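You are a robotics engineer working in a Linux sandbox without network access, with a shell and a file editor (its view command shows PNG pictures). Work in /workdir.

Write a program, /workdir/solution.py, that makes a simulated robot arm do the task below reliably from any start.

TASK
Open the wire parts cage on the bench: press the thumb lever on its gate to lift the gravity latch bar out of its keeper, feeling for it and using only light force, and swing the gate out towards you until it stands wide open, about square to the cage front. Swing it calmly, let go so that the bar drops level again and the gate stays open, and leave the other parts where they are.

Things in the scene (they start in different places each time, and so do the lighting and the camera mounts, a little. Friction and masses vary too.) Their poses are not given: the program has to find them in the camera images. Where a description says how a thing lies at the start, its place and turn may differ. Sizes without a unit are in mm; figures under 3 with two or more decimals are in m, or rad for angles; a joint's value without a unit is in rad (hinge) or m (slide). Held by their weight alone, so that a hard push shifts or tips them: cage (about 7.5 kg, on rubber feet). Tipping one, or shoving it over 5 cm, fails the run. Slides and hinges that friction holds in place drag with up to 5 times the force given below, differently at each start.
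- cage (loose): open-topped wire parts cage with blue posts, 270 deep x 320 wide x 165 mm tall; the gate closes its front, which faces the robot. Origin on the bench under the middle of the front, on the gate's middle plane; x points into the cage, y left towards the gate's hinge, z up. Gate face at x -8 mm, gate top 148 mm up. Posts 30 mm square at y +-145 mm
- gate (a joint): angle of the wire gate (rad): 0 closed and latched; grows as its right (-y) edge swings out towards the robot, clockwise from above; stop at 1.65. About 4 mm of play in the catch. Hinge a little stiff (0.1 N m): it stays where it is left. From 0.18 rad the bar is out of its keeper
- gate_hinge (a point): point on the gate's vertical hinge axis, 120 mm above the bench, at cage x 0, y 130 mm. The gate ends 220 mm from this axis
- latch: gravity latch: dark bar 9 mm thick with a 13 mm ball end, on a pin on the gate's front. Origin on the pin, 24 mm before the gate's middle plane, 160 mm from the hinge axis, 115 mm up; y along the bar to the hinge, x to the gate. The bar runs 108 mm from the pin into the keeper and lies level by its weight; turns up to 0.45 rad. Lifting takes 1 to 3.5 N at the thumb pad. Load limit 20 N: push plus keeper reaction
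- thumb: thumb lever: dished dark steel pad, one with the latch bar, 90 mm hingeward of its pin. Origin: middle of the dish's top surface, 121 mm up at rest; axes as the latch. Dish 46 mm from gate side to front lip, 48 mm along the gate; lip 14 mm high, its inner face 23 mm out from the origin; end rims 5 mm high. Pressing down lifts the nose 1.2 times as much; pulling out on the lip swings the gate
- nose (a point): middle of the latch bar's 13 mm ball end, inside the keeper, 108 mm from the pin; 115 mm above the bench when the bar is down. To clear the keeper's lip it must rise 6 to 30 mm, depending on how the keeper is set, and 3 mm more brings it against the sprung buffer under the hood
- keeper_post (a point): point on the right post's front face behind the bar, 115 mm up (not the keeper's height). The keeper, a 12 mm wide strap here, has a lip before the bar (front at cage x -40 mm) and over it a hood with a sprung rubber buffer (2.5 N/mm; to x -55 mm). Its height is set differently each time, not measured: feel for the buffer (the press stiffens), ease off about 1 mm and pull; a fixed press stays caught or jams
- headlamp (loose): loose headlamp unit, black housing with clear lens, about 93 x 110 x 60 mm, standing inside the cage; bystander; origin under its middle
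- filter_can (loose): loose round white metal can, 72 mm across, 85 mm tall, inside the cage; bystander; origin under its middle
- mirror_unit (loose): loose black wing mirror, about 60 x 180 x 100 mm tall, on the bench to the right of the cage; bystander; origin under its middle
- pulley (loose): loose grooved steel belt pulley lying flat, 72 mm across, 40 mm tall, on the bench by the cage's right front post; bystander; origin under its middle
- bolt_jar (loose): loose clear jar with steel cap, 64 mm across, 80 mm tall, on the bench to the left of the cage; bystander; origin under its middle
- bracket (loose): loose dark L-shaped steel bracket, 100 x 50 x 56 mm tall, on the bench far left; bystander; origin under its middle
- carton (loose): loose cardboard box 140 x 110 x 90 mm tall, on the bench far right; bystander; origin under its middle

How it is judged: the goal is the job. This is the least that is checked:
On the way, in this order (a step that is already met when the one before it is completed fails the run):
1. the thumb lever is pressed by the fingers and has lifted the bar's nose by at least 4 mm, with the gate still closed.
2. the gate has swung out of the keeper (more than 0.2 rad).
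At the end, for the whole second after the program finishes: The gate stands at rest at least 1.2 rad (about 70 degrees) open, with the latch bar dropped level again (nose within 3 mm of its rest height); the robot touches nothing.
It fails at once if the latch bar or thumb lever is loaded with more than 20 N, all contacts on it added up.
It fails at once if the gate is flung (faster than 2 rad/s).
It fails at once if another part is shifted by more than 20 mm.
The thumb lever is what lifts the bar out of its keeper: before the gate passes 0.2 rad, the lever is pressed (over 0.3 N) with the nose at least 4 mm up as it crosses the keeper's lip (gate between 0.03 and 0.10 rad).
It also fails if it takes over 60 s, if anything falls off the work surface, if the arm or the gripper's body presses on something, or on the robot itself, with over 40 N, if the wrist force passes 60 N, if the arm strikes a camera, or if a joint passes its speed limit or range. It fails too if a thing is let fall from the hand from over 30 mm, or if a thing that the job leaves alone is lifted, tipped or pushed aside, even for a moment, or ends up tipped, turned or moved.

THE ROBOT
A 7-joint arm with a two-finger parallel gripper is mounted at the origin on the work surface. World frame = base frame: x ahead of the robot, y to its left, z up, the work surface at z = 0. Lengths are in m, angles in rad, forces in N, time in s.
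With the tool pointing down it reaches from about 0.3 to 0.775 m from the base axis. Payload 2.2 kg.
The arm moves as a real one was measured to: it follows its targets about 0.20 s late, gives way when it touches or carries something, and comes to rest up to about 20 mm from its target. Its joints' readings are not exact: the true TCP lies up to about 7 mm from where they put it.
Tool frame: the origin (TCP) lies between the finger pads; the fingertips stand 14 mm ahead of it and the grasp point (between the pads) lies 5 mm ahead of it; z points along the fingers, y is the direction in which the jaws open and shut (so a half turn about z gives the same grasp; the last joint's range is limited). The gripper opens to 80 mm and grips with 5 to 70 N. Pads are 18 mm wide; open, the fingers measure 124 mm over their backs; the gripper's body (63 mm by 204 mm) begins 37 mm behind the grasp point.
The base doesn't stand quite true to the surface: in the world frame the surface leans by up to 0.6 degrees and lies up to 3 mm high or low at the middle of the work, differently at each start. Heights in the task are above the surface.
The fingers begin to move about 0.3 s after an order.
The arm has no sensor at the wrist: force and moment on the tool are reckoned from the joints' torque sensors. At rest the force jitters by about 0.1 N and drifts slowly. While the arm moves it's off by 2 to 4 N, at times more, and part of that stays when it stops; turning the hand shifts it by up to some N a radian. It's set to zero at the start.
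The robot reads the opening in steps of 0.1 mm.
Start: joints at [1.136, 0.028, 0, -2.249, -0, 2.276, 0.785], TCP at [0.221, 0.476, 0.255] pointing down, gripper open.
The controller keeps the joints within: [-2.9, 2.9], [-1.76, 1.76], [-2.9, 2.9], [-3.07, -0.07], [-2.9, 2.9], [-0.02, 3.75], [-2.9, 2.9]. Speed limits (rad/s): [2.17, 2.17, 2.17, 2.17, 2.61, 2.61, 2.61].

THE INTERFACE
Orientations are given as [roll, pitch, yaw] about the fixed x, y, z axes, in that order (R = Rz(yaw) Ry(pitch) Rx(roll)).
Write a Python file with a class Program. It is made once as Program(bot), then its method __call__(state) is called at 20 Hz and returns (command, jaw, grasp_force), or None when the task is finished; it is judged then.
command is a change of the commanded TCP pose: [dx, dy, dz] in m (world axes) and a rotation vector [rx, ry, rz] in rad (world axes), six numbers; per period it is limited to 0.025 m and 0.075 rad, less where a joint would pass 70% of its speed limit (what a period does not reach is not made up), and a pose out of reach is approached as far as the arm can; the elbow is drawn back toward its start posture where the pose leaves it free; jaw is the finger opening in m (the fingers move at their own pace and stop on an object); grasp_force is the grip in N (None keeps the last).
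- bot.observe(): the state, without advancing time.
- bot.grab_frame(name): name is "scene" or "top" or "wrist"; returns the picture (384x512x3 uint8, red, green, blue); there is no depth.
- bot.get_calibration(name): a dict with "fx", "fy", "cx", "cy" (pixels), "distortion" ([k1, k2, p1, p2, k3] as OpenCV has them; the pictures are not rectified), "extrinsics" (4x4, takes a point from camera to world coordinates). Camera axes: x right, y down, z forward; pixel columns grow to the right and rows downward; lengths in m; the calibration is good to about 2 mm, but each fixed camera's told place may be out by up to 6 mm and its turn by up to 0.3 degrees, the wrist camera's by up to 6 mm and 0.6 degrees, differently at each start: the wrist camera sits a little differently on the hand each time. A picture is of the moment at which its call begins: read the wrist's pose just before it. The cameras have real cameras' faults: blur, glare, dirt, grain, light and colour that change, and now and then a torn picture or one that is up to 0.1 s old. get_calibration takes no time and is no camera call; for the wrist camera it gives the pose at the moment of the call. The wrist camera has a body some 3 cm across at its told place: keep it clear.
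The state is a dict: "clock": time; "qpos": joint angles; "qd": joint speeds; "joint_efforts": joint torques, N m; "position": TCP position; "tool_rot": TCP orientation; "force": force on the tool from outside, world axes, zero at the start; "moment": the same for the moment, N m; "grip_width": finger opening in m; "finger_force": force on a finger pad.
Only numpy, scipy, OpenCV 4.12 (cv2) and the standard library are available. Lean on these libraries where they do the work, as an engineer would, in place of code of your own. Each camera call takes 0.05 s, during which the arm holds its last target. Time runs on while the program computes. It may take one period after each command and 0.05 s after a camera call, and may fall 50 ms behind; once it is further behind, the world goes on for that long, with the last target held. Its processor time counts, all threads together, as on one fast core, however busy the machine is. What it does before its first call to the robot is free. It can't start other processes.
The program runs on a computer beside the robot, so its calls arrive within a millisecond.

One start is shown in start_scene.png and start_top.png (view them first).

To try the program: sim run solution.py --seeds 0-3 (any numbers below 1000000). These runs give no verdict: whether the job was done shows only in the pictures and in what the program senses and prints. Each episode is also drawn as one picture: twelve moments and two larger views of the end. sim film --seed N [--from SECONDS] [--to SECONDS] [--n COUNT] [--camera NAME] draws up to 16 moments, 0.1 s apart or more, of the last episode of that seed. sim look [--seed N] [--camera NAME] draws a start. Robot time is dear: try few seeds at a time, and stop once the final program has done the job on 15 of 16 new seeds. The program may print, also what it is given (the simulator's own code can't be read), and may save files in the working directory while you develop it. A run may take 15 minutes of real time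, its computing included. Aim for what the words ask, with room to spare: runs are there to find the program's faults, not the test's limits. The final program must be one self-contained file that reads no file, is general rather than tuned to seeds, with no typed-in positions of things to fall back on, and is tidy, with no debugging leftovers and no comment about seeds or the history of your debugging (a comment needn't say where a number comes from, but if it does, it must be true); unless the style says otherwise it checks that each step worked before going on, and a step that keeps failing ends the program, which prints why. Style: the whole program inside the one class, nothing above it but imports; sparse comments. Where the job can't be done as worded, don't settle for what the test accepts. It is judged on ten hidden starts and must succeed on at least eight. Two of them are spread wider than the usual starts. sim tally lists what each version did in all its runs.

View /workdir/start_scene.png

View /workdir/start_top.png

```bash
cd /workdir; ls -la; sim --help; sim run --help; sim look --help; sim film --help; nproc; python3 -V
```

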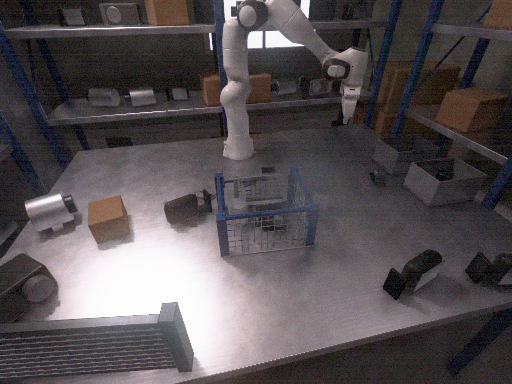

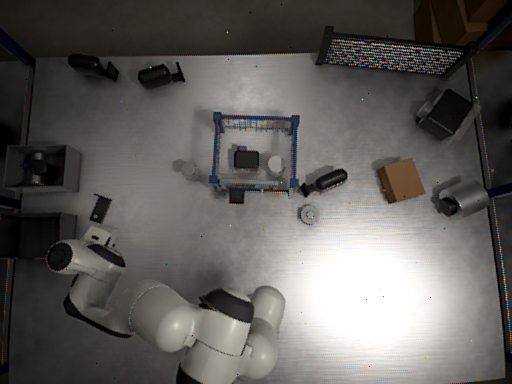

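```text
total 616
drwxr-xr-x  3 agent agent   4096 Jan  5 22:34 .
drwxr-xr-x 23 root  root    4096 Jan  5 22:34 ..
drwxr-xr-x  2 agent agent   4096 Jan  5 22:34 pics
-rw-r--r--  1 agent agent 367988 Jan  1  1970 start_scene.png
-rw-r--r--  1 agent agent 247157 Jan  1  1970 start_top.png
usage: sim [-h] {run,look,film,tally} ...

positional arguments:
  {run,look,film,tally}

options:
  -h, --help            show this help message and exit
usage: sim run [-h] [--seeds SEEDS] [--film] program

positional arguments:
  program

options:
  -h, --help     show this help message and exit
  --seeds SEEDS
  --film
usage: sim look [-h] [--seed SEED] [--camera CAMERA]

options:
  -h, --help       show this help message and exit
  --seed SEED
  --camera CAMERA
usage: sim film [-h] [--seed SEED] [--from START] [--to STOP] [--n N]
                [--camera CAMERA]

options:
  -h, --help       show this help message and exit
  --seed SEED
  --from START
  --to STOP
  --n N
  --camera CAMERA
4
Python 3.13.15
```

```bash
cd /workdir; for s in 0 1 2 3 4 5; do sim look --seed $s --camera top; done; sim look --seed 0 --camera wrist; sim look --seed 0; ls pics
mkdir -p d; cat > probe.py <<'E'
import numpy as np, cv2, pickle, time
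class Program:
    def __init__(s,bot):
        s.bot=bot
        d={n:(bot.get_calibration(n),bot.grab_frame(n)) for n in ('top','scene','wrist')}
        pickle.dump(d,open('d/p_%d.pkl'%time.time_ns(),'wb'))
        for n in d: print(n,d[n][0])
        print(bot.observe())
    def __call__(s,st): return None
E
sim run probe.py --seeds 0; ls d pics
```

```text
picture: /workdir/pics/look_1.png
picture: /workdir/pics/look_2.png
picture: /workdir/pics/look_3.png
picture: /workdir/pics/look_4.png
picture: /workdir/pics/look_5.png
picture: /workdir/pics/look_6.png
picture: /workdir/pics/look_7.png
picture: /workdir/pics/look_8.png
look_1.png
look_2.png
look_3.png
look_4.png
look_5.png
look_6.png
look_7.png
look_8.png
seed 0: ran (1.45 s)
  peaks (forces smoothed over 0.04 s; joint_speed as a share of its limit): {'wrist_N': 0.04, 'joint_speed': 0.0}
  printed:
    top {'fx': 379.12, 'fy': 379.12, 'cx': 252.14000000000001, 'cy': 172.94, 'distortion': array([ 0.16, -0.22,  0.  ,  0.  ,  0.  ]), 'extrinsics': array([[-0.02096557, -0.974929  ,  0.22152627,  0.22168248],
           [-0.99974952,  0.02217957,  0.0029937 , -0.02046511],
           [-0.00783201, -0.22140801, -0.97514981,  1.49236093],
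           [ 0.        ,  0.        ,  0.        ,  1.        ]])}
    scene {'fx': 265.7422222222222, 'fy': 265.7422222222222, 'cx': 255.5, 'cy': 191.5, 'distortion': array([ 0.001 , -0.0002,  0.    ,  0.    ,  0.    ]), 'extrinsics': array([[ 0.23796507,  0.60241669, -0.76188369,  1.29079766],
           [ 0.97121645, -0.13906721,  0.19338802, -0.19497771],
           [ 0.01054713, -0.78597357, -0.61817013,  0.71453097],
           [ 0.        ,  0.        ,  0.        ,  1.        ]])}
    wrist {'fx': 345.92, 'fy': 345.76, 'cx': 256.3, 'cy': 191.82, 'distortion': array([-0.028 ,  0.0185,  0.    ,  0.    ,  0.    ]), 'extrinsics': array([[ 9.06853582e-01, -3.93954206e-01, -1.49721955e-01,
             2.73156544e-01],
           [-4.21445168e-01, -8.47071380e-01, -3.23811746e-01,
             5.33915708e-01],
           [ 7.41816818e-04,  3.56749436e-01, -9.34199812e-01,
             3.30149553e-01],
           [ 0.00000000e+00,  0.00000000e+00,  0.00000000e+00,
             1.00000000e+00]])}
    {'clock': 0.15, 'qpos': array([ 1.13586643e+00,  2.95106547e-02,  9.27263198e-05, -2.25422698e+00,
           -3.99107727e-06,  2.27604055e+00,  7.85412391e-01]), 'qd': array([-1.80218645e-03, -1.02294444e-03, -1.83079149e-05, -1.47998224e-03,
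            2.29103819e-04, -9.39132739e-04,  1.08055824e-03]), 'joint_efforts': array([-5.16716899e-02, -3.00680954e+01,  1.73995334e-02,  2.17754312e+01,
            4.99772060e-01,  2.61309139e+00,  3.28391449e-02]), 'position': array([0.22016747, 0.47399919, 0.25140367]), 'tool_rot': array([3.14159225, 0.00769709, 1.13594634]), 'force': array([ 0.05434796, -0.02160168, -0.01239956]), 'moment': array([-0.0112581 , -0.02331228,  0.00553844]), 'finger_force': 0.0, 'grip_width': 0.080512}
1 run
d:
p_1799188685710113608.pkl

pics:
look_1.png
look_2.png
look_3.png
look_4.png
look_5.png
look_6.png
look_7.png
look_8.png
```

```bash
cd /workdir; python3 -c "
import cv2,numpy as np
ims=[cv2.imread('pics/look_%d.png'%i) for i in range(1,9)]
print([i.shape for i in ims])
c=[cv2.resize(i[70:260,150:360],None,fx=3,fy=3,interpolation=cv2.INTER_CUBIC) for i in ims[:6]]
cv2.imwrite('d/m.png',np.vstack([np.hstack(c[:3]),np.hstack(c[3:])]))
"
```

View /workdir/d/m.png

View /workdir/pics/look_7.png

```text
[(384, 512, 3), (384, 512, 3), (384, 512, 3), (384, 512, 3), (384, 512, 3), (384, 512, 3), (384, 512, 3), (384, 512, 3)]
```

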